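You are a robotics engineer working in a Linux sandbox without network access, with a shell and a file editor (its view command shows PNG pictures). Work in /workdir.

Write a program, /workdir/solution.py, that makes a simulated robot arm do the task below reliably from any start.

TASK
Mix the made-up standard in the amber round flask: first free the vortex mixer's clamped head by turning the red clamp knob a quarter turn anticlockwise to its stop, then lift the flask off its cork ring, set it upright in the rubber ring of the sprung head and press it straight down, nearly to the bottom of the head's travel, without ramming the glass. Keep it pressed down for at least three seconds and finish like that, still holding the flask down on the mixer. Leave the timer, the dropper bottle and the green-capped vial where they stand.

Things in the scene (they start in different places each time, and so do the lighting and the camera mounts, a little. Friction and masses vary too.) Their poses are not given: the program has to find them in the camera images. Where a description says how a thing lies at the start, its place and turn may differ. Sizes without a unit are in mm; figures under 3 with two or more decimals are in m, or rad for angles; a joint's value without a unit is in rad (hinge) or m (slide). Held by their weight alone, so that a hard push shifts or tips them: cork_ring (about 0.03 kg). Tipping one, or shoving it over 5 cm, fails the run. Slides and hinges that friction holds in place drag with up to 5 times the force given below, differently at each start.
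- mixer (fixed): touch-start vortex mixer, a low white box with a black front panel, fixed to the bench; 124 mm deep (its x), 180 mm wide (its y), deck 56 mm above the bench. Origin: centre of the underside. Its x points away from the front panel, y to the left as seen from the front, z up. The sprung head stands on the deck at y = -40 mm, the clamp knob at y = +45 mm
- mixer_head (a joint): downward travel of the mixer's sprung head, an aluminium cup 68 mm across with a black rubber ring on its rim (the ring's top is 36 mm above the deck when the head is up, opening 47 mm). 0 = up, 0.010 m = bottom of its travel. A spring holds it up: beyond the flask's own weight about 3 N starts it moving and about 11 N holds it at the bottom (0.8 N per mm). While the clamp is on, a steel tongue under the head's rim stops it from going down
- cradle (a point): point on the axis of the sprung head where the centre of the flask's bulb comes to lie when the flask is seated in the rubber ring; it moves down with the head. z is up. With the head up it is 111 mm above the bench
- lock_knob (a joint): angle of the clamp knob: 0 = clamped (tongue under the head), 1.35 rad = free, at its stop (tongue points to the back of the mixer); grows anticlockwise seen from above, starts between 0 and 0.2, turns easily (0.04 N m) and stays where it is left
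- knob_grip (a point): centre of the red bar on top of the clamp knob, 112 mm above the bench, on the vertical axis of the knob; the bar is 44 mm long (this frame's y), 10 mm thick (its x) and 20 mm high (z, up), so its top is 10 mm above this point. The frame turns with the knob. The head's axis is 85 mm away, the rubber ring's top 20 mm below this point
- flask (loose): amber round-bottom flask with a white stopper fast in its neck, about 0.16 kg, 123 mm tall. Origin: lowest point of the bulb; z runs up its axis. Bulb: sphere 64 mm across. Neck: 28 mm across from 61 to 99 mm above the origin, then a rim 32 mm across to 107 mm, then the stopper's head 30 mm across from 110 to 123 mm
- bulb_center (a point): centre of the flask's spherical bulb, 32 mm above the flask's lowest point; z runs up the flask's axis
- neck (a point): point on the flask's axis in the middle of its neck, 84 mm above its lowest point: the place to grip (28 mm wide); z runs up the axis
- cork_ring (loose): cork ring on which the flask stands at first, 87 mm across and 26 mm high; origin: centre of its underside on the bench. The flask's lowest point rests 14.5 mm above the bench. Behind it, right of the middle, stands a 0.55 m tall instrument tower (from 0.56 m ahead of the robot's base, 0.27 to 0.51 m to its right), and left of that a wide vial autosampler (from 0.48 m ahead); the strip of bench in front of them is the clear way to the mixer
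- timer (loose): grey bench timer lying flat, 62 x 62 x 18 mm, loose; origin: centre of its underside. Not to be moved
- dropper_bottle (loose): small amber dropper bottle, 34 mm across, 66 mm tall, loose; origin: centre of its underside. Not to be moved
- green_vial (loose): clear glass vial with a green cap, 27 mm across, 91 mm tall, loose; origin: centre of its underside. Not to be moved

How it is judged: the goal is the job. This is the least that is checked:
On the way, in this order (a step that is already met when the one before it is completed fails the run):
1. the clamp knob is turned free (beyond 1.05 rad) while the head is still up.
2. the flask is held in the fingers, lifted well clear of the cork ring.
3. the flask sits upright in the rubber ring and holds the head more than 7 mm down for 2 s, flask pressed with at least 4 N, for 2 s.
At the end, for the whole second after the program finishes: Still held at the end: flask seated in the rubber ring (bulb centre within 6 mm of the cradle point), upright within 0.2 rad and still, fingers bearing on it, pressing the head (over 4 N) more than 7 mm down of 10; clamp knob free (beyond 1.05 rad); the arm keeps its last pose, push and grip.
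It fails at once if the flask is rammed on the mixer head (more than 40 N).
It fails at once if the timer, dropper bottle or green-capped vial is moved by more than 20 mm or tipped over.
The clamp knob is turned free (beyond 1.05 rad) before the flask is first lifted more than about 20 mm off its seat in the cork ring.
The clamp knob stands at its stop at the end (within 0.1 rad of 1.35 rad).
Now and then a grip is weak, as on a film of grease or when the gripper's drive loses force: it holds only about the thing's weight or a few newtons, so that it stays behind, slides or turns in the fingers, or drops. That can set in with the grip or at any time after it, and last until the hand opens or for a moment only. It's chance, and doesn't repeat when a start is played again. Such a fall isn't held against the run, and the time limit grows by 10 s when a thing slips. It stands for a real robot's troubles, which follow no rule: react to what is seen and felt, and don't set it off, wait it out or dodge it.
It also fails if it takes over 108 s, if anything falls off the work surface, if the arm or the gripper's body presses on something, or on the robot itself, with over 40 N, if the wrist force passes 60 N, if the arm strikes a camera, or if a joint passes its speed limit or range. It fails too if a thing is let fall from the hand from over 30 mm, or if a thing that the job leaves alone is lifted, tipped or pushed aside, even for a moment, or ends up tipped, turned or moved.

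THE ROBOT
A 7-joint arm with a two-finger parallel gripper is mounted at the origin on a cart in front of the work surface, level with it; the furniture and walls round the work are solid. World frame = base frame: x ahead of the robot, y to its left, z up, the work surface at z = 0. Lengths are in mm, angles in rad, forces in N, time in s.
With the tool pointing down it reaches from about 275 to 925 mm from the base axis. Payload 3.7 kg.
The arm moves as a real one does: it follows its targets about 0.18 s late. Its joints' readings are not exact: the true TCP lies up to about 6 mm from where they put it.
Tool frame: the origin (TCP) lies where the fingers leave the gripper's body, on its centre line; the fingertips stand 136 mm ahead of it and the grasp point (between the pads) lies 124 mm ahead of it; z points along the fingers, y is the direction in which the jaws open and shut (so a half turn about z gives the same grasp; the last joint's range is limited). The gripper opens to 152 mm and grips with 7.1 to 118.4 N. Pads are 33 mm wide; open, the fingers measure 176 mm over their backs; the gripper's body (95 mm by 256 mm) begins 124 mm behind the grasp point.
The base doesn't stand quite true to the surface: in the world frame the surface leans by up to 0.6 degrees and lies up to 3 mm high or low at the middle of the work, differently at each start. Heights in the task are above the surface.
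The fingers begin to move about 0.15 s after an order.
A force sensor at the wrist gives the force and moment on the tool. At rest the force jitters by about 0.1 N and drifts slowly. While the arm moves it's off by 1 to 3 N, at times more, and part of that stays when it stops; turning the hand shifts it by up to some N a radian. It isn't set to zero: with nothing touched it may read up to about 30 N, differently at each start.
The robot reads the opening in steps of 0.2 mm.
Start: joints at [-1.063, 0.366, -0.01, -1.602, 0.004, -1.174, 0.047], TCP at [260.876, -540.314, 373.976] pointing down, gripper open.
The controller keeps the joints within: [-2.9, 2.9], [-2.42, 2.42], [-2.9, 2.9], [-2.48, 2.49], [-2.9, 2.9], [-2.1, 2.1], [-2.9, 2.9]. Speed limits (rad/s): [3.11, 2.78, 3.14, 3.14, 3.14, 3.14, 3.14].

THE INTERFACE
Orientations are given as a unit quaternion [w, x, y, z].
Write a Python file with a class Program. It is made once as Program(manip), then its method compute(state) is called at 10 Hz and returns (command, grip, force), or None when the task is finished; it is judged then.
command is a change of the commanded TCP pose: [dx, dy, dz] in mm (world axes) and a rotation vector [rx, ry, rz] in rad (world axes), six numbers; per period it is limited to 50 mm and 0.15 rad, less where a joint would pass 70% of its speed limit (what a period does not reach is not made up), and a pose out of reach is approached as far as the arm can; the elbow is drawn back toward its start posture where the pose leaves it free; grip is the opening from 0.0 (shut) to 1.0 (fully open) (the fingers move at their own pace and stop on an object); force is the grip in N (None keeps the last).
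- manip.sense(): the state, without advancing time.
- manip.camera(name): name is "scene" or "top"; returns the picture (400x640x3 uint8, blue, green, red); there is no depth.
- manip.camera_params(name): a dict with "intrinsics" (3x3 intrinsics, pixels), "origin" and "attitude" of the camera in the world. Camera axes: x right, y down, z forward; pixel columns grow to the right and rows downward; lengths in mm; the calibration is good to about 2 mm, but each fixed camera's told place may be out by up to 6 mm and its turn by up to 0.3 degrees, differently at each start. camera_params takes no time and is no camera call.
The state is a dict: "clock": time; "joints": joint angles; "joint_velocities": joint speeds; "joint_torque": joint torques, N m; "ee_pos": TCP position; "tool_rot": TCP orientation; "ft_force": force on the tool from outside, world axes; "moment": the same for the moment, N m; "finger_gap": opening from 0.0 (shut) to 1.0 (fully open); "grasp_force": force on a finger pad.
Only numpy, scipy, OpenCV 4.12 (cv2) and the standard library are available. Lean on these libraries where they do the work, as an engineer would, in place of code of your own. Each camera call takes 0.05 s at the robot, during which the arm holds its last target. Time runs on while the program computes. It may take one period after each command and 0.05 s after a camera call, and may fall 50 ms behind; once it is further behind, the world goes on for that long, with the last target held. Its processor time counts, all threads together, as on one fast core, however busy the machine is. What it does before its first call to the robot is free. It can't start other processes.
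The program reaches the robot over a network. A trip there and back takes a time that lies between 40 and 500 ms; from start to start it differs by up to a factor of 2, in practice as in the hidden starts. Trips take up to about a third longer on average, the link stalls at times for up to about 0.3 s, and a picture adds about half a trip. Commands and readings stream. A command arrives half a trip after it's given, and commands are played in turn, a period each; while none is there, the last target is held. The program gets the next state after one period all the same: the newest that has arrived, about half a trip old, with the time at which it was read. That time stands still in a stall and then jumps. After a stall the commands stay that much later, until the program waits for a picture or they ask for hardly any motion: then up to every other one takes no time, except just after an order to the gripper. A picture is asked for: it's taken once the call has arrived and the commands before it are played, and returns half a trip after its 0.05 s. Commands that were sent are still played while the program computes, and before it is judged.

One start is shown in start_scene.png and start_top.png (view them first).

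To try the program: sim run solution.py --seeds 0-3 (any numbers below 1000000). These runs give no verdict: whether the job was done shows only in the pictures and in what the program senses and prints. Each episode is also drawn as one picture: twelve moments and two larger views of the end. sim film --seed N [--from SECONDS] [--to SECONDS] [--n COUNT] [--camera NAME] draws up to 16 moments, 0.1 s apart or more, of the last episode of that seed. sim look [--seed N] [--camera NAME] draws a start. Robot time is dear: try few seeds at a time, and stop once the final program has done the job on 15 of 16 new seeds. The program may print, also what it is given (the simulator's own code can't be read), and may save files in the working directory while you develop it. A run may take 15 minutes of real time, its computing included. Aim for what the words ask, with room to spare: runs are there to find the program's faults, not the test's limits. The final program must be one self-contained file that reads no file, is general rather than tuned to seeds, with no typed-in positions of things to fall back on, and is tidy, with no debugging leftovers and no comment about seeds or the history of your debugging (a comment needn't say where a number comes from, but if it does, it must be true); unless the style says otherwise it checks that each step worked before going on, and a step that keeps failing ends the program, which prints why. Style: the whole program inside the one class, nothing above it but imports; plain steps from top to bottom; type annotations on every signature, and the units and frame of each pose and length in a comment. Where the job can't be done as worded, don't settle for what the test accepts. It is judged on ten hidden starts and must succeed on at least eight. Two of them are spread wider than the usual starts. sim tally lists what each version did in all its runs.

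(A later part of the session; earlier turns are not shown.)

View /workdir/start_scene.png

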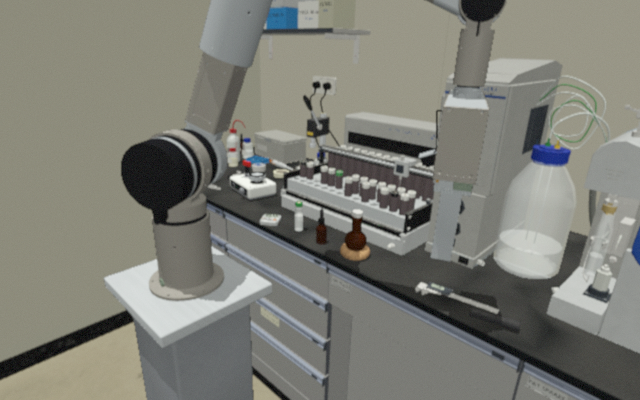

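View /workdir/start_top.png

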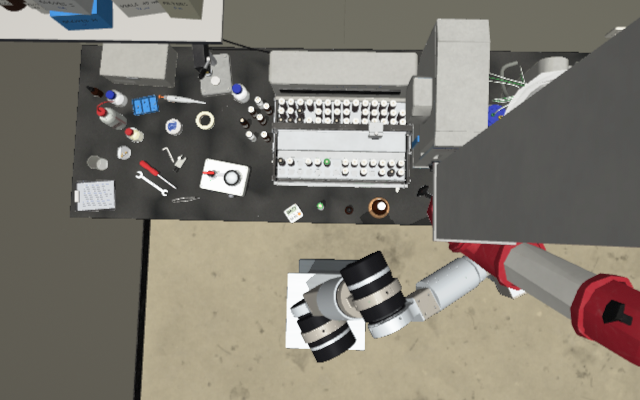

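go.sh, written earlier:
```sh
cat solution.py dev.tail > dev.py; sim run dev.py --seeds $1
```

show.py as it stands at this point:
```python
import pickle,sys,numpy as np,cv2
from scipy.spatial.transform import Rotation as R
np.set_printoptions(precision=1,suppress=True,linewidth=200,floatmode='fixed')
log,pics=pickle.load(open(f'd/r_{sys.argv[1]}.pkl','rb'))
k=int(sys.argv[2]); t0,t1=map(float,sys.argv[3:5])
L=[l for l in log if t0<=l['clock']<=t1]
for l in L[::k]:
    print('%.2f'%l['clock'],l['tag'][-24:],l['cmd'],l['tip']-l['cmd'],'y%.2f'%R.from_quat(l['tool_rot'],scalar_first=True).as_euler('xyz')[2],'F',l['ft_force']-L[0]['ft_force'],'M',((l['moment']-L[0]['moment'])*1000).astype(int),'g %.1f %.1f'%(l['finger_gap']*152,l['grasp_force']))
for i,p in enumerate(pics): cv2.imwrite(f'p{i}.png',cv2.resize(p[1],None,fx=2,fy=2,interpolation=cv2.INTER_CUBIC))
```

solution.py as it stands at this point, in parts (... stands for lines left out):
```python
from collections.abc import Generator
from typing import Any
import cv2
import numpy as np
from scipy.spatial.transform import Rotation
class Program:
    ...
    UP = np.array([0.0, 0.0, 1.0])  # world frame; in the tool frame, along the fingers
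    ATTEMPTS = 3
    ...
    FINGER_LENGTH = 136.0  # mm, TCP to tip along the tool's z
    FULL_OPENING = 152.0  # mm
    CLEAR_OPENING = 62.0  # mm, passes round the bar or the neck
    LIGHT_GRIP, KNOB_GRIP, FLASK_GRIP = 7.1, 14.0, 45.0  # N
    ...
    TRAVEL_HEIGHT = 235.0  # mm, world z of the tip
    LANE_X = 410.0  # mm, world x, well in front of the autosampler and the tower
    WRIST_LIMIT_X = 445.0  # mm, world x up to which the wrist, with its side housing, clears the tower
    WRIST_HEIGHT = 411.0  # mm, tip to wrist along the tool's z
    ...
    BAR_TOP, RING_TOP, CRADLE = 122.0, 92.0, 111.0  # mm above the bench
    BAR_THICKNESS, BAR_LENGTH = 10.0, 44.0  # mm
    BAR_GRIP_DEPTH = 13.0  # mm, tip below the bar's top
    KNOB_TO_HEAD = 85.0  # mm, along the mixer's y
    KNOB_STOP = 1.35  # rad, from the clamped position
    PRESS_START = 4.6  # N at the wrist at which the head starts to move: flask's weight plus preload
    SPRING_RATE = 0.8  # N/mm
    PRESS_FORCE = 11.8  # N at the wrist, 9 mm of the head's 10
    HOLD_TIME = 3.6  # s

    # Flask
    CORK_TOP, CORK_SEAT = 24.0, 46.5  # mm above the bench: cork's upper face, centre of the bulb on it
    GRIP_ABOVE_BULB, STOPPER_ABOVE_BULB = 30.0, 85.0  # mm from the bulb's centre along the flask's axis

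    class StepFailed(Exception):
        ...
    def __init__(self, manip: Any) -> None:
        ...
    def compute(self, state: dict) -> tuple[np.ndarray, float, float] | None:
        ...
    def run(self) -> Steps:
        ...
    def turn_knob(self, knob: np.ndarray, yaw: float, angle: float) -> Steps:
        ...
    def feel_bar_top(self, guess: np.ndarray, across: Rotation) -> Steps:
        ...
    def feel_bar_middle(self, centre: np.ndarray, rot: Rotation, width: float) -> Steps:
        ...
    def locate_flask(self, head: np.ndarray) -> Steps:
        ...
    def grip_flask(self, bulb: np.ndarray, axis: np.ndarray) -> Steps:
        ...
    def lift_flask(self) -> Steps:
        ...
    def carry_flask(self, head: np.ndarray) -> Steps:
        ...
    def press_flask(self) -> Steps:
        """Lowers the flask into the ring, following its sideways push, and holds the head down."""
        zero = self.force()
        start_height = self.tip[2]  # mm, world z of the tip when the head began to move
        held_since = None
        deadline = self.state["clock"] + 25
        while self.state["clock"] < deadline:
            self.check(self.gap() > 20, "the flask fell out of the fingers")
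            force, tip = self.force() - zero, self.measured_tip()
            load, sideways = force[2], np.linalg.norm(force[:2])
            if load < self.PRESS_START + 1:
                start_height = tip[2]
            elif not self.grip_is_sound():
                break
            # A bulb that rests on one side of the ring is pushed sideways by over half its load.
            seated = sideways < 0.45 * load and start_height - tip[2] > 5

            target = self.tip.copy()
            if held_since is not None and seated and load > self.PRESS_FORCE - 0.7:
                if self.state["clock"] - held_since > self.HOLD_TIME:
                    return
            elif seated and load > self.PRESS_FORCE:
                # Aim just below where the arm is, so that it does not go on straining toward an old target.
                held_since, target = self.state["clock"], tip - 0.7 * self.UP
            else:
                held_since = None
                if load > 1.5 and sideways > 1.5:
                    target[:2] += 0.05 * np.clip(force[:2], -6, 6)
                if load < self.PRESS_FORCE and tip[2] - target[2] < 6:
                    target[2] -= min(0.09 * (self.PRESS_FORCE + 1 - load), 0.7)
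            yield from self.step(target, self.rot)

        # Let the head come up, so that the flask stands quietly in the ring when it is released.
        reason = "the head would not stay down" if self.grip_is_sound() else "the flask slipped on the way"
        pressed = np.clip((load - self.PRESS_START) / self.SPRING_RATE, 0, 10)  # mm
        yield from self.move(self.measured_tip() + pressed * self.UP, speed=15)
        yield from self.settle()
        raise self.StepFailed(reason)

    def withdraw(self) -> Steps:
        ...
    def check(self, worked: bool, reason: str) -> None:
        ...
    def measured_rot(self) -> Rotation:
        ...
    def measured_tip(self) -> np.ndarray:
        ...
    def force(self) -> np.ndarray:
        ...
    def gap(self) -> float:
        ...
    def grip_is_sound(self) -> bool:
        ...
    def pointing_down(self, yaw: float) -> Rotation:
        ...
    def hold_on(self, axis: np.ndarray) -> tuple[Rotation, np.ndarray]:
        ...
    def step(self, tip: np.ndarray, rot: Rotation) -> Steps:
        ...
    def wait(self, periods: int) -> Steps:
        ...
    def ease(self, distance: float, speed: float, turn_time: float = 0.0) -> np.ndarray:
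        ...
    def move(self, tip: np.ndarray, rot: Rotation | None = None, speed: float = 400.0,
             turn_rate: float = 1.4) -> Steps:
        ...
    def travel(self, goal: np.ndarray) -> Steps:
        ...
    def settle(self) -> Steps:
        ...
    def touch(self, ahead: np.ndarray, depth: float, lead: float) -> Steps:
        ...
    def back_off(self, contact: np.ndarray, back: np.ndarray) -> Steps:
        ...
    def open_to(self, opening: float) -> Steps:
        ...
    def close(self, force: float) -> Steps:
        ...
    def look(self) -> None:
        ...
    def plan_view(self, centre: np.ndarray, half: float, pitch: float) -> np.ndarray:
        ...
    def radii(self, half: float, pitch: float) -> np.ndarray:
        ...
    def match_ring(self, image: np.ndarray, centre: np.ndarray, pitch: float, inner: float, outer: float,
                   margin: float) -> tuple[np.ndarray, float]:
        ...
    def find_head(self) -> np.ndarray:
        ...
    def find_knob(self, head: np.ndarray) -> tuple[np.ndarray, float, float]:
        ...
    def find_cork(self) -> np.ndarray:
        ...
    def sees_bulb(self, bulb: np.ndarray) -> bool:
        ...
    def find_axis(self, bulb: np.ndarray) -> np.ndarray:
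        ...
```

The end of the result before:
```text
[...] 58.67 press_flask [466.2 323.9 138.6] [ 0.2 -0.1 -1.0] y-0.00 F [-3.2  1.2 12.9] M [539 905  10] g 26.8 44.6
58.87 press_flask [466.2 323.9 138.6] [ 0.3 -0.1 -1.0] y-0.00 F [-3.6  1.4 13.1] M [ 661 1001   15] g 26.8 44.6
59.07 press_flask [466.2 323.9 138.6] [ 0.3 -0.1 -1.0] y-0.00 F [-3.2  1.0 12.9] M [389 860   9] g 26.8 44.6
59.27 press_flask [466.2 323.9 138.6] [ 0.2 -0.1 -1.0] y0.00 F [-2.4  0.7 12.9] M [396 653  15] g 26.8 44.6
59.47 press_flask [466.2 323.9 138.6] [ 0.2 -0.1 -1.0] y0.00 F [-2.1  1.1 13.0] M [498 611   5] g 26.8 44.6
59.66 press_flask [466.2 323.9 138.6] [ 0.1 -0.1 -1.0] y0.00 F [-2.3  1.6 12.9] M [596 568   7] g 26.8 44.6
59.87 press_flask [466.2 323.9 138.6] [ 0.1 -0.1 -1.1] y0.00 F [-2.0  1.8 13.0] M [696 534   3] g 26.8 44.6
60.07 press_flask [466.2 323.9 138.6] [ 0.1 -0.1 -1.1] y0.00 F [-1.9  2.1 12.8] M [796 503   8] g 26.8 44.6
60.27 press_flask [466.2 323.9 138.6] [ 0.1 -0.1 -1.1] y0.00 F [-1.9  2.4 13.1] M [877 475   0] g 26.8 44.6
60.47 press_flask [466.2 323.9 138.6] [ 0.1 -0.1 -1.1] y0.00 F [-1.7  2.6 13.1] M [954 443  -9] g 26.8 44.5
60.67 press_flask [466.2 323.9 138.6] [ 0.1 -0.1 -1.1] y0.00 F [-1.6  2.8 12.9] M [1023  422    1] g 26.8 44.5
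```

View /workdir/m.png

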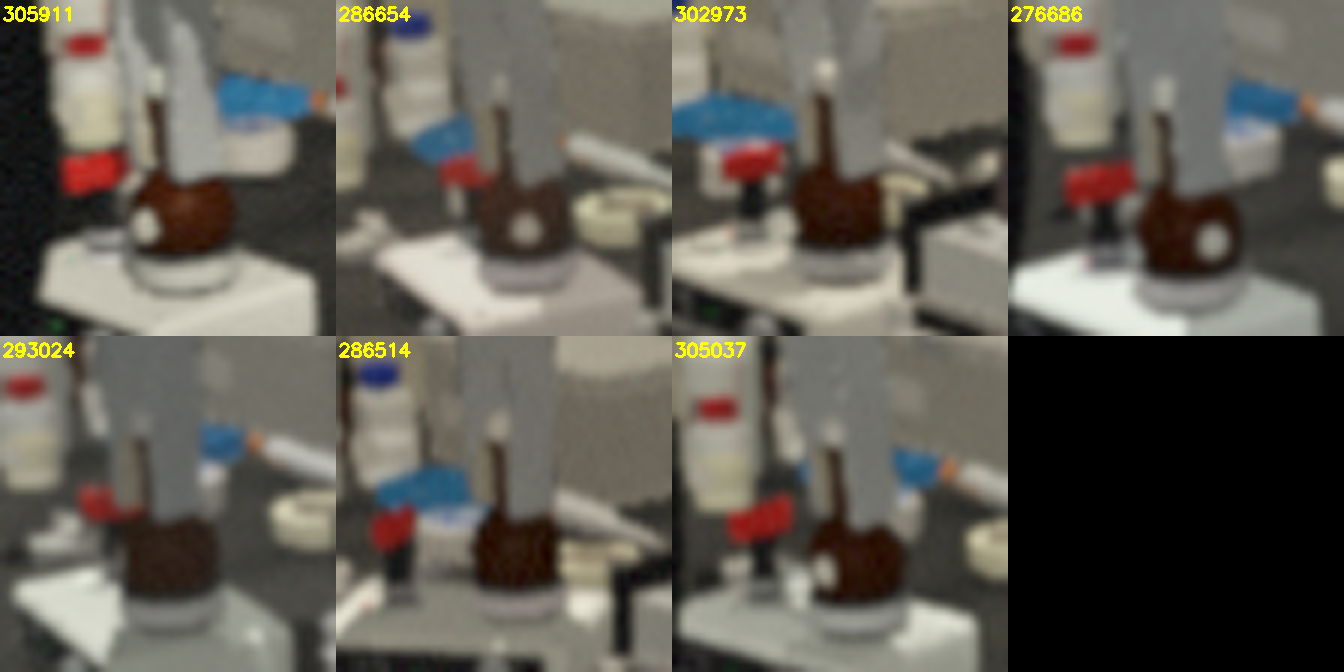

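```bash
cd /workdir; cat > tags.py <<'E'
import pickle,sys,numpy as np
from scipy.spatial.transform import Rotation as R
np.set_printoptions(precision=2,suppress=True,linewidth=200)
log,pics=pickle.load(open(f'd/r_{sys.argv[1]}.pkl','rb'));last=None
for l in log:
    if l['tag']!=last and l['clock']>float(sys.argv[2]): print('  %.1f'%l['clock'],l['tag'],l['tip'],R.from_quat(l['tool_rot'],scalar_first=True).apply([0,0,-1]),'%.1f %.1f'%(l['finger_gap']*152,l['grasp_force']))
    last=l['tag']
E
python3 tags.py 277426 0
cat > edit.py <<'E'
s=open('solution.py').read()
def rep(a,b):
    global s
    assert s.count(a)==1,a
    s=s.replace(a,b)
def between(a,b,new):
    global s
    i=s.index(a); j=s.index(b,i); s=s[:i]+new+s[j:]
rep("PRESS_FORCE = 11.8  # N at the wrist, 9 mm of the head's 10","PRESS_FORCE = 11.7  # N at the wrist, about 9 mm of the head's 10")
between("        held_since = None\n        deadline","        # Let the head come up",'''        seat, held_since = None, 0.0  # tip (mm, world) and time at which the hold began
        deadline = np.inf
        floor = self.RING_TOP + self.offset[2] + 20  # mm, world z that the tip cannot reach on a seated flask
        while self.state["clock"] < deadline and self.tip[2] > floor:
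            self.check(self.gap() > 20, "the flask fell out of the fingers")
            force, tip = self.force() - zero, self.measured_tip()
            load, sideways = force[2], np.linalg.norm(force[:2])
            if load < self.PRESS_START + 1:
                start_height = tip[2]
            elif self.grip_is_sound():
                deadline = min(deadline, self.state["clock"] + 18)
            else:
                break

            if seat is not None and (load < self.PRESS_FORCE - 0.6 or np.linalg.norm((tip - seat)[:2]) > 2.5):
                seat = None
            # A bulb that rests on one side of the ring is pushed sideways by over half its load.
            if seat is None and load > self.PRESS_FORCE and sideways < 0.35 * load and start_height - tip[2] > 5:
                seat, held_since = tip, self.state["clock"]
            if seat is not None and self.state["clock"] - held_since > self.HOLD_TIME and load < 20:
                return

            shift = np.zeros(3)  # mm, world
            if seat is None and load > 1.5 and sideways > 1.5:
                shift[:2] = 0.05 * np.clip(force[:2], -6, 6)
            if seat is None and load < self.PRESS_FORCE and tip[2] - self.tip[2] < 6:
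                shift[2] = -min(0.09 * (self.PRESS_FORCE + 0.6 - load), 0.7)
            elif load > 15:  # on the end stop: ease off
                shift[2] = 0.1
            yield from self.step(self.tip + shift, self.rot)

''')
rep("yield from self.move(self.measured_tip() + pressed * self.UP, speed=15)","yield from self.move(self.measured_tip() + 1.4 * pressed * self.UP, speed=20)")
open('solution.py','w').write(s)
E
python3 edit.py;  sh go.sh 46,100-106 | grep -v drawn; python3 summ.py 8
```

```text
  4.2 turn_knob/feel_bar_top/move [550.27 420.33 239.03] [-0.   -0.01  1.  ] 6.0 0.0
  5.0 turn_knob/feel_bar_top/settle [571.32 433.98 182.07] [-0.01 -0.    1.  ] 6.0 0.0
  6.7 turn_knob/feel_bar_top/touch [567.34 432.92 142.6 ] [-0.  0.  1.] 6.0 0.0
  10.6 turn_knob/feel_bar_top/back_off [567.48 432.95 122.56] [-0.  0.  1.] 6.0 3.5
  11.3 turn_knob/feel_bar_middle/open_to [564.78 431.02 127.2 ] [0.01 0.01 1.  ] 6.0 0.0
  11.9 turn_knob/feel_bar_middle/move [567.11 433.19 135.63] [0. 0. 1.] 56.2 0.0
  12.4 turn_knob/feel_bar_middle/settle [569.86 434.81 135.9 ] [-0.01 -0.    1.  ] 60.1 0.0
  13.1 turn_knob/feel_bar_middle/close [567.57 433.17 110.85] [-0.  0.  1.] 60.1 0.0
  13.9 turn_knob/feel_bar_middle/open_to [566.51 433.07 109.54] [0. 0. 1.] 9.9 7.1
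  14.6 turn_knob/feel_bar_middle/move [567.07 432.4  109.64] [0. 0. 1.] 86.2 0.0
  16.3 turn_knob/feel_bar_middle/settle [562.3  436.27 103.46] [0.01 0.   1.  ] 94.0 0.0
  18.4 turn_knob/feel_bar_middle/close [566.68 432.99 110.32] [-0. -0.  1.] 94.0 0.0
  19.3 turn_knob/open_to [565.51 440.91 110.29] [-0.   -0.01  1.  ] 49.1 7.1
  19.8 turn_knob/move [567.84 436.49 110.22] [-0.01 -0.01  1.  ] 66.3 0.0
  21.5 turn_knob/settle [565.22 441.93 110.09] [-0.  0.  1.] 69.9 0.0
  22.8 turn_knob/close [564.84 442.74 110.3 ] [0. 0. 1.] 69.9 0.0
  23.7 turn_knob/move [564.54 442.83 110.3 ] [0. 0. 1.] 9.9 14.0
  25.8 turn_knob/settle [566.27 443.53 110.66] [-0. -0.  1.] 9.9 14.0
  26.2 withdraw/open_to [566.36 443.61 110.66] [-0. -0.  1.] 10.5 14.5
  26.8 withdraw/move [566.31 439.1  111.01] [-0.  0.  1.] 54.8 0.0
  28.5 travel [565.53 443.33 232.18] [-0. -0.  1.] 61.9 0.0
  31.9 grip_flask/travel/move [ 494.11 -359.37  239.68] [-0.    0.01  1.  ] 61.9 0.0
  32.4 grip_flask/move [ 510.31 -378.79  236.04] [-0. -0.  1.] 61.9 0.0
  34.6 grip_flask/settle [ 513.67 -379.83  116.52] [-0.16 -0.    0.99] 61.9 0.0
  35.7 grip_flask [ 513.44 -379.39   88.97] [-0.16 -0.    0.99] 61.9 0.0
  36.8 grip_flask/touch [ 513.78 -380.13   90.6 ] [-0.16  0.    0.99] 33.5 0.4
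  40.0 grip_flask/back_off [ 513.8  -380.18   80.  ] [-0.16  0.    0.99] 32.6 1.9
  40.6 grip_flask/move [ 508.74 -376.52   82.44] [-0.15 -0.01  0.99] 32.6 0.1
  40.9 grip_flask/settle [ 512.71 -379.58   91.07] [-0.16 -0.    0.99] 32.6 0.1
  41.9 grip_flask/close [ 513.74 -380.14   82.93] [-0.16  0.    0.99] 32.6 0.0
  42.5 lift_flask/move [ 513.77 -379.98   82.75] [-0.16  0.    0.99] 26.8 44.9
  42.9 lift_flask [ 513.74 -379.89   82.74] [-0.16 -0.    0.99] 26.8 44.9
  43.4 carry_flask/move [ 513.29 -379.28  101.69] [-0.16 -0.    0.99] 26.8 44.9
  44.4 carry_flask/travel [ 514.6  -380.25  200.02] [-0.16  0.    0.99] 26.8 44.9
  47.2 carry_flask/move [544.15 332.76 239.56] [-0.17 -0.    0.99] 26.8 44.9
  48.0 carry_flask/settle [567.32 358.05 189.91] [-0.16  0.    0.99] 26.8 44.9
  49.3 press_flask [565.48 357.93 160.14] [-0.16  0.    0.99] 26.8 44.9
  74.3 press_flask/move [567.07 360.05 133.13] [-0.16 -0.    0.99] 26.8 44.9
  75.3 press_flask/settle [567.35 360.08 136.89] [-0.16  0.    0.99] 26.8 44.9
  77.8 withdraw/open_to [567.36 360.03 137.85] [-0.16  0.    0.99] 26.8 44.9
  78.4 withdraw/move [566.96 359.52 137.92] [-0.16  0.01  0.99] 58.9 0.0
  79.8 locate_flask/travel [554.91 359.93 225.03] [-0.16 -0.    0.99] 61.9 0.0
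  83.0 grip_flask/travel [ 491.28 -356.27  236.78] [-0.  0.  1.] 61.9 0.0
  86.1 grip_flask/move [543.78 328.99 237.99] [-0.01 -0.    1.  ] 61.9 0.0
  87.2 grip_flask/settle [562.81 358.28 187.36] [-0.  0.  1.] 61.9 0.0
  87.8 grip_flask [562.14 357.98 155.4 ] [-0.  0.  1.] 61.9 0.0
  88.9 grip_flask/touch [562.2  358.   154.83] [-0.  0.  1.] 33.7 0.1
  92.9 grip_flask/back_off [562.36 358.23 138.29] [-0. -0.  1.] 32.6 1.4
  93.5 grip_flask/move [559.31 355.95 143.27] [0.01 0.01 1.  ] 32.6 0.0
  93.6 grip_flask/settle [560.47 356.76 146.3 ] [0. 0. 1.] 32.6 0.1
  94.9 grip_flask/close [562.33 358.16 141.18] [-0. -0.  1.] 32.6 0.0
  95.6 lift_flask/move [562.1  358.75 141.01] [-0. -0.  1.] 26.8 44.8
  96.0 lift_flask [562.23 358.53 141.04] [-0. -0.  1.] 26.8 44.8
  96.5 carry_flask/move [560.54 356.92 157.03] [0. 0. 1.] 26.8 44.8
  97.3 carry_flask/travel/move [561.93 358.45 200.63] [-0.  0.  1.] 26.8 44.8
  97.4 carry_flask/move [561.55 359.65 213.59] [-0. -0.  1.] 26.8 44.8
  98.2 carry_flask/settle [562.94 360.16 201.35] [-0.   -0.01  1.  ] 26.8 44.8
  99.0 press_flask [562.37 358.2  160.67] [-0. -0.  1.] 26.8 44.8
seed 46: ran (60.53 s, 0.1 s of it while the program computed)
  peaks (forces smoothed over 0.04 s; joint_speed as a share of its limit): {'wrist_N': 15.87, 'joint_speed': 0.4}
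  printed:
    Done: the flask is held down on the mixer.
    log 277426
seed 100: ran (57.57 s, 0.05 s of it while the program computed)
  peaks (forces smoothed over 0.04 s; joint_speed as a share of its limit): {'wrist_N': 18.78, 'joint_speed': 0.39}
  printed:
    Done: the flask is held down on the mixer.
    log 290062
seed 101: ran (59.16 s, 0.11 s of it while the program computed)
  peaks (forces smoothed over 0.04 s; joint_speed as a share of its limit): {'wrist_N': 16.67, 'joint_speed': 0.39}
  printed:
    Done: the flask is held down on the mixer.
    log 272847
seed 102: ran (78.93 s, 0.12 s of it while the program computed)
  peaks (forces smoothed over 0.04 s; joint_speed as a share of its limit): {'wrist_N': 21.72, 'joint_speed': 0.39}
  printed:
    Taking the flask again: the grip is weak.
    Done: the flask is held down on the mixer.
    log 316456
seed 103: ran (55.46 s, 0.15 s of it while the program computed)
  peaks (forces smoothed over 0.04 s; joint_speed as a share of its limit): {'wrist_N': 20.28, 'joint_speed': 0.4}
  printed:
    Done: the flask is held down on the mixer.
    log 288202
seed 104: ran (65.78 s, 0.12 s of it while the program computed)
  peaks (forces smoothed over 0.04 s; joint_speed as a share of its limit): {'wrist_N': 24.44, 'joint_speed': 0.42}
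  printed:
    Done: the flask is held down on the mixer.
    log 295012
seed 105: ran (64.55 s, 0.1 s of it while the program computed)
  peaks (forces smoothed over 0.04 s; joint_speed as a share of its limit): {'wrist_N': 20.89, 'joint_speed': 0.41}
  printed:
    Done: the flask is held down on the mixer.
    log 306510
seed 106: ran (68.45 s, 0.13 s of it while the program computed)
  peaks (forces smoothed over 0.04 s; joint_speed as a share of its limit): {'wrist_N': 18.78, 'joint_speed': 0.4}
  printed:
    Done: the flask is held down on the mixer.
    log 265532
8 run
272847 t57 h-sh 2.4 Fclose 1 gap 26.8-27.1 gf 45-45 Fend [ 0.1  0.6 13.1] hold 13.0-17.4 depth 11.2 shift [  2.    1.4 -27.5] q7 2.2
277426 t59 h-sh 2.4 Fclose -0 gap 26.8-26.8 gf 45-45 Fend [-0.8  1.  11.7] hold 11.6-12.0 depth 10.2 shift [  1.6   1.5 -25. ] q7 2.2
290062 t56 h-sh 2.4 Fclose 1 gap 26.8-27.1 gf 45-45 Fend [-0.2  0.6 12.9] hold 12.8-20.8 depth 11.3 shift [  1.6   1.7 -27.4] q7 2.3
316456 t77 h-sh 2.4 Fclose 1 gap 26.8-26.8 gf 45-45 Fend [-0.2  0.2 12.8] hold 12.8-21.2 depth 11.0 shift [  2.    0.8 -27.6] q7 2.2
288202 t54 h-sh 2.5 Fclose 4 gap 28.0-28.0 gf 45-45 Fend [-2.5 -0.3 11.6] hold 11.5-17.5 depth 9.5 shift [ -1.5   1.  -11.5] q7 2.2
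295012 t64 h-sh 2.3 Fclose 0 gap 26.8-26.8 gf 45-45 Fend [ 1.3  1.1 12.5] hold 12.5-25.8 depth 10.5 shift [  1.3   0.9 -27.4] q7 2.0
306510 t63 h-sh 2.3 Fclose 1 gap 26.8-26.8 gf 45-45 Fend [ 1.9  2.2 12.3] hold 11.5-12.4 depth 13.9 shift [ -2.2  -0.2 -26.8] q7 2.1
265532 t66 h-sh 2.4 Fclose -1 gap 26.8-26.8 gf 45-45 Fend [ 1.6  1.3 12.1] hold 11.7-12.4 depth 12.7 shift [ -3.1   1.7 -26.5] q7 2.3
```

```bash
cd /workdir; python3 tags.py 288202 28;  python3 show.py 288202 2 33.5 41 | cut -c1-150; python3 tags.py 316456 36; python3 show.py 316456 1 40 43.5 | cut -c1-150; python3 show.py 295012 3 55 66 | cut -c1-150
```

```text
  28.5 travel [547.12 467.33 213.53] [-0.  0.  1.] 61.9 0.0
  32.4 grip_flask/travel/move [ 495.93 -394.64  239.75] [-0.01  0.    1.  ] 61.9 0.0
  32.8 grip_flask/move [ 506.74 -409.79  236.07] [-0. -0.  1.] 61.9 0.0
  34.9 grip_flask/settle [ 510.03 -410.64  117.45] [-0.15  0.    0.99] 61.9 0.0
  36.0 grip_flask [ 509.76 -410.02   89.44] [-0.15 -0.    0.99] 61.9 0.0
  37.1 grip_flask/touch [ 510.13 -410.73   91.49] [-0.15  0.    0.99] 33.0 4.8
  37.5 grip_flask/back_off [ 510.35 -410.96   91.24] [-0.15  0.    0.99] 32.6 5.3
  37.9 grip_flask/move [ 508.26 -408.96   96.84] [-0.15 -0.    0.99] 32.6 0.4
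  38.2 grip_flask/settle [ 509.18 -409.61  101.69] [-0.15 -0.    0.99] 32.6 0.1
  39.2 grip_flask/close [ 510.33 -410.85   94.16] [-0.15  0.    0.99] 32.6 0.2
  39.8 lift_flask/move [ 510.36 -410.94   93.87] [-0.15  0.    0.99] 28.0 45.0
  40.2 lift_flask [ 509.99 -410.89   93.82] [-0.15  0.    0.99] 28.0 45.0
  40.7 carry_flask/move [ 509.82 -409.69  112.74] [-0.15 -0.    0.99] 28.0 45.0
  41.7 carry_flask/travel [ 510.93 -410.73  210.99] [-0.15  0.    0.99] 28.0 45.0
  44.7 carry_flask/move [528.88 349.11 239.45] [-0.16 -0.01  0.99] 28.0 45.0
  45.5 carry_flask/settle [555.88 383.05 200.67] [-0.15 -0.    0.99] 28.0 45.0
  46.9 press_flask [553.44 382.3  161.79] [-0.15  0.    0.99] 28.0 45.0
  53.6  [551.83 383.78 149.16] [-0.15 -0.    0.99] 28.0 45.0
33.51 grip_flask/move [ 509.9 -410.3  223.4] [-0.8 -2.7 11.4] y0.00 F [0.0 0.0 0.0] M [0 0 0] g 61.9 0.0
33.71 grip_flask/move [ 509.9 -410.3  197.8] [-0.6 -1.8 36.8] y-0.00 F [-0.3  0.1  0.9] M [ 39  60 -15] g 61.9 0.0
33.91 grip_flask/move [ 509.9 -410.3  172.3] [ 0.8 -1.0 52.8] y0.00 F [0.8 0.7 1.1] M [53 39 -5] g 61.9 0.0
34.11 grip_flask/move [ 509.9 -410.3  160.7] [ 1.1 -0.7 40.2] y0.00 F [1.2 0.9 0.7] M [24 28 -7] g 61.9 0.0
34.30 grip_flask/move [ 509.9 -410.3  146.8] [ 0.2 -0.0 27.4] y0.00 F [ 0.6  0.6 -0.6] M [ 14  48 -11] g 61.9 0.0
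34.51 grip_flask/move [ 509.9 -410.3  118.2] [ 0.4 -0.1 42.9] y-0.00 F [0.5 0.4 0.6] M [ 31  28 -17] g 61.9 0.0
34.70 grip_flask/move [ 509.9 -410.3   94.5] [ 0.9 -0.7 52.1] y0.00 F [0.7 0.8 1.5] M [22 27 -8] g 61.9 0.0
34.91 grip_flask/settle [ 509.9 -410.3   90.7] [ 0.2 -0.4 26.8] y0.00 F [0.2 0.6 0.8] M [36 31 -4] g 61.9 0.0
35.11 grip_flask/settle [ 509.9 -410.3   90.7] [-0.3  0.1  5.2] y-0.00 F [ 0.4  0.2 -0.9] M [26 55  0] g 61.9 0.0
35.30 grip_flask/settle [ 509.9 -410.3   90.7] [0.5 0.1 1.0] y-0.00 F [0.3 0.2 0.3] M [ 19  31 -16] g 61.9 0.0
35.51 grip_flask/settle [ 509.9 -410.3   90.7] [1.2 1.0 0.2] y-0.00 F [ 0.3  0.2 -0.0] M [  4  48 -19] g 61.9 0.0
35.71 grip_flask/settle [ 509.9 -410.3   90.7] [ 0.5  0.5 -0.4] y-0.00 F [0.3 0.4 0.7] M [22 49 -2] g 61.9 0.0
35.91 grip_flask/settle [ 509.9 -410.3   90.7] [ 0.0  0.3 -1.0] y-0.00 F [0.3 0.1 0.3] M [ 26  29 -13] g 61.9 0.0
36.11 grip_flask [ 509.9 -410.3   90.7] [-0.2  0.2 -1.5] y-0.00 F [0.4 0.5 0.2] M [ 21  30 -14] g 61.9 0.0
36.31 grip_flask [ 509.9 -410.3   90.7] [-0.3  0.2 -1.6] y-0.00 F [0.2 0.3 0.1] M [18 39  1] g 61.9 0.0
36.51 grip_flask [ 509.9 -410.3   90.7] [ 0.2 -0.2  0.3] y-0.00 F [0.3 0.3 0.0] M [35 36 -3] g 56.6 0.0
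36.71 grip_flask [ 509.9 -410.3   90.7] [ 0.3 -0.3  0.7] y-0.00 F [0.5 0.3 0.1] M [-13  37 -26] g 48.4 0.1
36.91 grip_flask [ 509.9 -410.3   90.7] [ 0.3 -0.6  0.8] y-0.00 F [ 0.2 -0.2  0.5] M [-136   24  -31] g 39.9 0.3
37.11 grip_flask/touch [ 509.9 -410.3   90.2] [ 0.3 -0.5  1.3] y0.00 F [ 0.4 -0.5  1.3] M [-288  -31  -33] g 33.0 4.8
37.31 grip_flask/touch [ 509.9 -410.3   89.2] [ 0.2 -0.4  2.4] y-0.00 F [ 0.3 -0.5  1.7] M [-334  -55  -49] g 32.6 6.8
37.51 grip_flask/back_off [ 509.9 -410.3  101.2] [  0.5  -0.7 -10.0] y-0.00 F [-0.3 -0.2  5.5] M [-239   19  -53] g 32.6 5.3
37.71 grip_flask/back_off [ 509.9 -410.3  102.1] [  0.6  -1.0 -11.1] y-0.00 F [-0.7 -0.0  8.2] M [-215   -8  -44] g 32.6 4.1
37.91 grip_flask/move [ 509.9 -410.3  100.1] [-1.6  1.3 -3.3] y-0.00 F [0.1 0.4 0.2] M [-35  46 -11] g 32.6 0.4
38.10 grip_flask/move [ 509.9 -410.3   93.2] [-1.6  1.3  7.8] y-0.00 F [0.2 0.2 0.3] M [54 45 -2] g 32.6 0.1
38.31 grip_flask/settle [ 509.9 -410.3   93.2] [-0.6  0.7  8.4] y0.00 F [0.2 0.6 0.1] M [60 51  3] g 32.6 0.1
38.51 grip_flask/settle [ 509.9 -410.3   93.2] [ 2.6 -2.0  7.8] y0.00 F [0.6 0.3 0.7] M [80 39  3] g 32.6 0.1
38.70 grip_flask/settle [ 509.9 -410.3   93.2] [ 2.9 -2.4  4.3] y0.00 F [0.4 0.6 0.4] M [75 39  0] g 32.6 0.1
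38.91 grip_flask/settle [ 509.9 -410.3   93.2] [ 1.0 -1.1  1.7] y0.00 F [0.1 0.2 0.2] M [40 52 -9] g 32.6 0.0
39.11 grip_flask/settle [ 509.9 -410.3   93.2] [ 0.6 -0.7  1.1] y0.00 F [0.6 0.3 0.3] M [-34   5 -20] g 32.6 0.1
39.27 grip_flask/close [ 509.9 -410.3   93.2] [ 0.4 -0.5  0.8] y0.00 F [0.6 0.1 0.5] M [-79 -14 -14] g 32.6 0.2
39.51 grip_flask/close [ 509.9 -410.3   93.2] [ 0.3 -0.5  0.6] y0.00 F [ 0.4 -1.8 -0.4] M [-714   53  -87] g 31.0 7.7
39.71 grip_flask/close [ 509.9 -410.3   93.2] [ 0.4 -0.7  0.6] y-0.00 F [ 0.3 -1.0  5.8] M [-340 -166  -52] g 28.0 45.0
39.91 lift_flask/move [ 509.9 -410.3  103.2] [ 0.4 -0.8 -9.4] y-0.00 F [ 0.4 -0.1  6.7] M [ -70 -219  -26] g 28.0 45.0
40.11 lift_flask/move [ 509.9 -410.3  113.2] [  0.5  -0.8 -19.4] y-0.00 F [0.4 0.3 7.4] M [  42 -195   -4] g 28.0 45.0
40.31 lift_flask [ 509.9 -410.3  113.2] [ -3.6   2.8 -18.2] y-0.00 F [ 0.0  0.1 -3.3] M [ 60 113   0] g 28.0 45.0
40.51 lift_flask [ 509.9 -410.3  113.2] [-1.8  1.5 -5.0] y-0.00 F [ 0.6  1.1 -0.9] M [ 6 37 -8] g 28.0 45.0
40.71 carry_flask/move [ 509.9 -410.3  116.7] [-0.1  0.6 -3.9] y0.00 F [ 0.2  0.4 -1.5] M [ 47  89 -11] g 28.0 45.0
40.90 carry_flask/move [ 509.9 -410.3  139.5] [ -0.1  -0.1 -26.1] y-0.00 F [ 0.3  0.4 -1.6] M [ 24 104  -1] g 28.0 45.0
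  36.1 grip_flask/touch [ 421.09 -269.46   92.39] [-0.  0.  1.] 33.2 0.1
  40.9 grip_flask/back_off [ 421.18 -269.57   73.06] [-0.  0.  1.] 32.6 1.8
  41.5 grip_flask/move [ 415.42 -266.85   75.95] [ 0.01 -0.01  1.  ] 32.6 0.1
  41.8 grip_flask/settle [ 419.87 -269.17   84.08] [ 0. -0.  1.] 32.6 0.0
  42.8 grip_flask/close [ 421.33 -269.46   76.01] [-0.  0.  1.] 32.6 0.0
  43.5 withdraw/open_to [ 420.9  -269.78   75.81] [-0.  0.  1.] 27.1 21.3
  44.1 withdraw/move [ 421.46 -269.03   75.71] [-0. -0.  1.] 58.9 0.0
  45.8 locate_flask/travel [ 421.02 -269.76  207.39] [-0.  0.  1.] 61.9 0.0
  48.1 grip_flask/travel [527.93 257.29 239.69] [-0.01 -0.    1.  ] 61.9 0.0
  50.7 grip_flask/move [ 416.7  -233.21  235.98] [-0.  0.  1.] 61.9 0.0
  52.2 grip_flask/settle [ 418.9  -265.96  123.51] [-0.  0.  1.] 61.9 0.0
  53.4 grip_flask [ 418.05 -265.37   90.77] [ 0. -0.  1.] 61.9 0.0
  54.5 grip_flask/touch [ 418.59 -265.94   92.38] [-0.  0.  1.] 33.2 0.1
  59.2 grip_flask/back_off [ 418.69 -266.1    73.01] [-0.  0.  1.] 32.6 2.3
  59.7 grip_flask/move [ 413.07 -263.45   75.61] [ 0.01 -0.01  1.  ] 32.6 0.1
  60.0 grip_flask/settle [ 417.35 -265.66   83.41] [ 0. -0.  1.] 32.6 0.0
  61.0 grip_flask/close [ 418.76 -265.98   75.9 ] [-0.  0.  1.] 32.6 0.0
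  61.6 lift_flask/move [ 418.54 -266.14   75.78] [-0.  0.  1.] 26.8 44.7
  62.0 lift_flask [ 417.88 -266.05   75.77] [-0. -0.  1.] 26.8 44.7
  62.5 carry_flask/move [ 418.11 -265.13   94.72] [-0. -0.  1.] 26.8 44.7
  63.5 carry_flask/travel [ 419.71 -265.53  200.59] [-0.  0.  1.] 26.8 44.7
  65.7 carry_flask/move [532.86 269.51 239.65] [-0.01 -0.    1.  ] 26.8 44.7
  66.4 carry_flask/settle [565.06 299.15 198.03] [-0.01  0.    1.  ] 26.8 44.7
  67.9 press_flask [562.55 299.64 163.9 ] [-0. -0.  1.] 26.8 44.7
  77.0  [564.3  300.74 134.98] [0. 0. 1.] 26.8 44.7
40.09 grip_flask/touch [ 420.8 -269.1   73.7] [ 0.2 -0.3  2.8] y-0.00 F [0.0 0.0 0.0] M [0 0 0] g 32.6 0.4
40.19 grip_flask/touch [ 420.8 -269.1   73.2] [ 0.2 -0.3  3.0] y-0.00 F [0.2 0.0 0.2] M [-2  8  0] g 32.6 0.4
40.29 grip_flask/touch [ 420.8 -269.1   72.7] [ 0.3 -0.3  3.2] y-0.00 F [-0.2 -0.1  0.3] M [-13   8  -8] g 32.6 0.4
40.38 grip_flask/touch [ 420.8 -269.1   72.2] [ 0.3 -0.3  3.2] y-0.00 F [0.1 0.0 0.4] M [-25  -1   3] g 32.6 0.4
40.49 grip_flask/touch [ 420.8 -269.1   71.7] [ 0.3 -0.3  3.2] y-0.00 F [ 0.1 -0.1  0.5] M [-25   2  -4] g 32.6 0.4
40.59 grip_flask/touch [ 420.8 -269.1   71.2] [ 0.3 -0.2  3.2] y-0.00 F [-0.2  0.1  0.2] M [-1 -5 -1] g 32.6 0.4
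40.68 grip_flask/touch [ 420.8 -269.1   70.7] [ 0.3 -0.2  3.2] y-0.00 F [0.1 0.1 0.3] M [-2  3  7] g 32.6 0.4
40.79 grip_flask/touch [ 420.8 -269.1   70.2] [ 0.3 -0.2  3.2] y-0.00 F [-0.0 -0.2  1.4] M [-92  21   0] g 32.6 0.9
40.89 grip_flask/back_off [ 420.8 -269.1   83.1] [  0.4  -0.5 -10.0] y-0.00 F [-0.3  0.1  3.7] M [-53  58  -9] g 32.6 1.8
40.99 grip_flask/back_off [ 420.8 -269.1   83.5] [  0.4  -0.7 -10.8] y0.00 F [-0.4  0.4  7.6] M [-98 126  -5] g 32.6 3.5
41.09 grip_flask/back_off [ 420.8 -269.1   83.9] [  0.5  -1.0 -11.4] y0.00 F [-1.0  0.5 10.6] M [-184  229  -17] g 32.6 4.8
41.18 grip_flask/back_off [ 420.8 -269.1   84.3] [  0.6  -1.2 -12.1] y0.00 F [-0.9  0.2 13.3] M [-220  274  -28] g 32.6 6.0
41.29 grip_flask/back_off [ 420.8 -269.1   84.7] [  0.3  -1.2 -12.5] y0.00 F [ 2.2 -0.6 10.5] M [-288 -483   19] g 32.6 5.4
41.39 grip_flask/back_off [ 420.8 -269.1   85.2] [ -3.1   0.7 -11.7] y-0.00 F [ 0.8  0.8 -1.1] M [155 -26   0] g 32.6 0.1
41.49 grip_flask/move [ 420.8 -269.1   82.5] [-5.4  2.2 -6.6] y-0.00 F [-1.0  1.1 -1.8] M [226 119  -1] g 32.6 0.1
41.59 grip_flask/move [ 420.8 -269.1   77.7] [-3.8  1.4  1.8] y-0.00 F [ 0.1  0.9 -0.4] M [212 -26   0] g 32.6 0.0
41.69 grip_flask/move [ 420.8 -269.1   75.1] [-1.8  0.4  7.3] y-0.00 F [ 0.1  0.3 -0.8] M [210 -27   2] g 32.6 0.0
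41.79 grip_flask/settle [ 420.8 -269.1   75.1] [-0.9 -0.1  9.0] y-0.00 F [-0.2  0.7 -0.7] M [216 -14   2] g 32.6 0.0
41.89 grip_flask/settle [ 420.8 -269.1   75.1] [-0.6 -0.3  9.5] y-0.00 F [-0.2  1.1 -1.2] M [235  27   6] g 32.6 0.0
41.99 grip_flask/settle [ 420.8 -269.1   75.1] [-0.6 -0.3  9.5] y-0.00 F [-0.7  1.8 -0.7] M [296  99   2] g 32.6 0.0
42.09 grip_flask/settle [ 420.8 -269.1   75.1] [ 2.3 -2.1  9.3] y-0.00 F [ 0.6  0.9 -0.1] M [248   4   6] g 32.6 0.1
42.18 grip_flask/settle [ 420.8 -269.1   75.1] [ 4.2 -2.9  7.5] y0.00 F [ 0.6  0.4 -0.2] M [256  23   2] g 32.6 0.1
42.29 grip_flask/settle [ 420.8 -269.1   75.1] [ 4.2 -2.4  4.9] y0.00 F [ 0.8  0.6 -0.1] M [202 -26  -1] g 32.6 0.0
42.39 grip_flask/settle [ 420.8 -269.1   75.1] [ 2.4 -1.3  2.8] y0.00 F [-0.1  0.5 -1.2] M [234  32   1] g 32.6 0.0
42.48 grip_flask/settle [ 420.8 -269.1   75.1] [ 1.5 -0.8  1.9] y0.00 F [-0.2  0.8 -0.9] M [222   5   8] g 32.6 0.0
42.59 grip_flask/settle [ 420.8 -269.1   75.1] [ 1.0 -0.5  1.3] y0.00 F [ 0.3  0.9 -0.6] M [224   7   2] g 32.6 0.0
42.69 grip_flask/settle [ 420.8 -269.1   75.1] [ 0.8 -0.3  1.1] y0.00 F [-0.1  0.8 -1.0] M [215  -8   3] g 32.6 0.0
42.79 grip_flask/close [ 420.8 -269.1   75.1] [ 0.5 -0.4  0.9] y0.00 F [ 0.0  0.9 -0.9] M [242  -3   3] g 32.6 0.0
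42.89 grip_flask/close [ 420.8 -269.1   75.1] [ 0.2 -0.7  0.9] y0.00 F [-0.1  0.7 -0.6] M [210  13   3] g 32.6 0.0
42.98 grip_flask/close [ 420.8 -269.1   75.1] [ 0.1 -0.8  0.8] y0.00 F [ 0.0  0.8 -0.6] M [217   6  10] g 32.6 0.0
43.09 grip_flask/close [ 420.8 -269.1   75.1] [ 0.0 -0.8  0.8] y0.00 F [ 0.2  0.6 -0.7] M [215   0   2] g 32.6 0.0
43.19 grip_flask/close [ 420.8 -269.1   75.1] [ 0.1 -0.7  0.8] y0.00 F [ 0.1  0.6 -0.7] M [210   5 -10] g 32.1 0.0
43.29 grip_flask/close [ 420.8 -269.1   75.1] [ 0.1 -0.7  0.8] y0.00 F [0.1 0.8 0.2] M [280  -3   2] g 26.8 44.8
43.39 grip_flask/close [ 420.8 -269.1   75.1] [ 0.1 -0.7  0.8] y0.00 F [0.1 0.8 0.2] M [266  13   0] g 26.8 44.8
43.49 withdraw/open_to [ 420.8 -269.1   75.1] [ 0.1 -0.7  0.8] y0.00 F [ 0.2  0.5 -0.9] M [111   1   4] g 27.1 21.3
55.02 press_flask [514.7 337.0 159.7] [ 0.2 -0.3  4.5] y-0.00 F [0.0 0.0 0.0] M [0 0 0] g 26.8 44.8
55.32 press_flask [514.7 337.0 157.6] [-0.0 -0.5  4.5] y-0.00 F [-0.4 -0.2  0.1] M [2 4 0] g 26.8 44.8
55.62 press_flask [514.7 337.0 155.5] [ 0.1 -0.4  4.5] y-0.00 F [-0.2 -0.2  0.1] M [-2  9  5] g 26.8 44.8
55.92 press_flask [514.7 337.0 153.4] [ 0.3 -0.3  4.6] y-0.00 F [-0.4 -0.1  0.5] M [0 5 1] g 26.8 44.8
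56.23 press_flask [514.7 337.0 151.3] [ 0.5 -0.1  4.7] y-0.00 F [ 0.1 -0.4 -0.0] M [-6 13  0] g 26.8 44.8
56.52 press_flask [514.7 337.0 149.2] [0.8 0.1 5.0] y-0.00 F [-0.1 -0.1  0.0] M [-5  8 -7] g 26.8 44.8
56.83 press_flask [514.7 337.0 147.1] [1.2 0.4 5.2] y-0.00 F [-0.1 -0.3 -0.0] M [-5  8  3] g 26.8 44.8
57.12 press_flask [514.7 337.0 145.0] [1.7 0.7 5.6] y-0.00 F [-0.2 -0.5  0.2] M [-2 18  0] g 26.8 44.8
57.42 press_flask [514.7 337.0 142.9] [2.0 0.9 5.7] y-0.00 F [ 0.2 -0.6 -0.0] M [ 10 -11   1] g 26.8 44.8
57.73 press_flask [514.8 337.1 140.8] [1.1 0.4 5.1] y0.00 F [1.6 1.3 3.1] M [ 490 -407    5] g 26.8 44.8
58.02 press_flask [515.1 337.4 139.1] [0.8 0.2 4.8] y0.00 F [2.5 2.8 6.2] M [1021 -823   15] g 26.8 44.8
58.33 press_flask [515.5 338.0 137.7] [ 0.4 -0.3  4.1] y0.00 F [2.8 3.2 7.8] M [1089 -798    5] g 26.8 44.8
58.62 press_flask [515.9 338.4 136.8] [ 0.1 -0.7  3.3] y0.00 F [2.1 2.9 9.3] M [ 951 -649    9] g 26.8 44.8
58.92 press_flask [516.2 338.9 136.2] [-0.2 -1.1  2.3] y0.00 F [ 2.3  2.8 10.6] M [ 893 -686    3] g 26.8 44.8
59.23 press_flask [516.6 339.3 135.9] [-0.6 -1.5  1.5] y0.00 F [ 2.6  3.1 11.6] M [ 905 -819    8] g 26.8 44.8
59.52 press_flask [517.0 339.8 135.9] [-1.1 -2.0  0.6] y0.00 F [ 3.4  3.2 12.2] M [  995 -1038    22] g 26.8 44.8
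59.83 press_flask [517.6 340.3 135.9] [-1.8 -2.5 -0.2] y0.00 F [ 4.2  3.7 12.9] M [ 1177 -1410    31] g 26.8 44.8
60.12 press_flask [517.9 340.5 136.2] [-2.1 -2.7 -0.8] y0.00 F [ 4.9  4.5 21.8] M [ 1440 -1533    14] g 26.8 44.8
60.42 press_flask [517.9 340.5 136.5] [-1.8 -2.6 -1.2] y-0.00 F [ 0.8  1.8 25.9] M [ 538 -207  -22] g 26.8 44.8
60.72 press_flask [517.9 340.5 136.8] [-1.8 -2.6 -1.5] y-0.00 F [ 0.3  1.4 24.3] M [390 -53 -24] g 26.8 44.8
61.02 press_flask [517.9 340.5 137.1] [-1.8 -2.6 -1.7] y-0.00 F [ 0.2  1.2 21.9] M [355 -93 -24] g 26.8 44.8
61.33 press_flask [517.9 340.5 137.4] [-1.8 -2.6 -2.0] y-0.00 F [ 0.6  1.3 19.7] M [ 332 -134   -9] g 26.8 44.8
61.62 press_flask [517.9 340.5 137.7] [-1.8 -2.6 -2.3] y-0.00 F [ 0.7  1.1 17.5] M [ 303 -183  -25] g 26.8 44.8
61.92 press_flask [517.9 340.5 138.0] [-1.8 -2.6 -2.6] y-0.00 F [ 1.0  1.0 15.2] M [ 279 -225  -17] g 26.8 44.8
62.23 press_flask [517.9 340.5 138.0] [-1.8 -2.6 -2.5] y-0.00 F [ 1.1  1.0 12.9] M [ 256 -262   -8] g 26.8 44.8
62.52 press_flask [517.9 340.5 138.0] [-1.9 -2.6 -2.3] y-0.00 F [ 1.2  1.0 13.0] M [ 341 -373  -11] g 26.8 44.8
62.83 press_flask [517.9 340.5 138.0] [-1.9 -2.6 -2.3] y-0.00 F [ 1.4  1.2 12.9] M [ 334 -365  -12] g 26.8 44.8
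63.12 press_flask [517.9 340.5 138.0] [-1.9 -2.6 -2.2] y-0.00 F [ 1.3  1.1 12.6] M [ 330 -363   -3] g 26.8 44.8
63.42 press_flask [517.9 340.5 138.0] [-1.9 -2.6 -2.2] y-0.00 F [ 1.2  1.0 12.8] M [ 325 -350   -5] g 26.8 44.8
```

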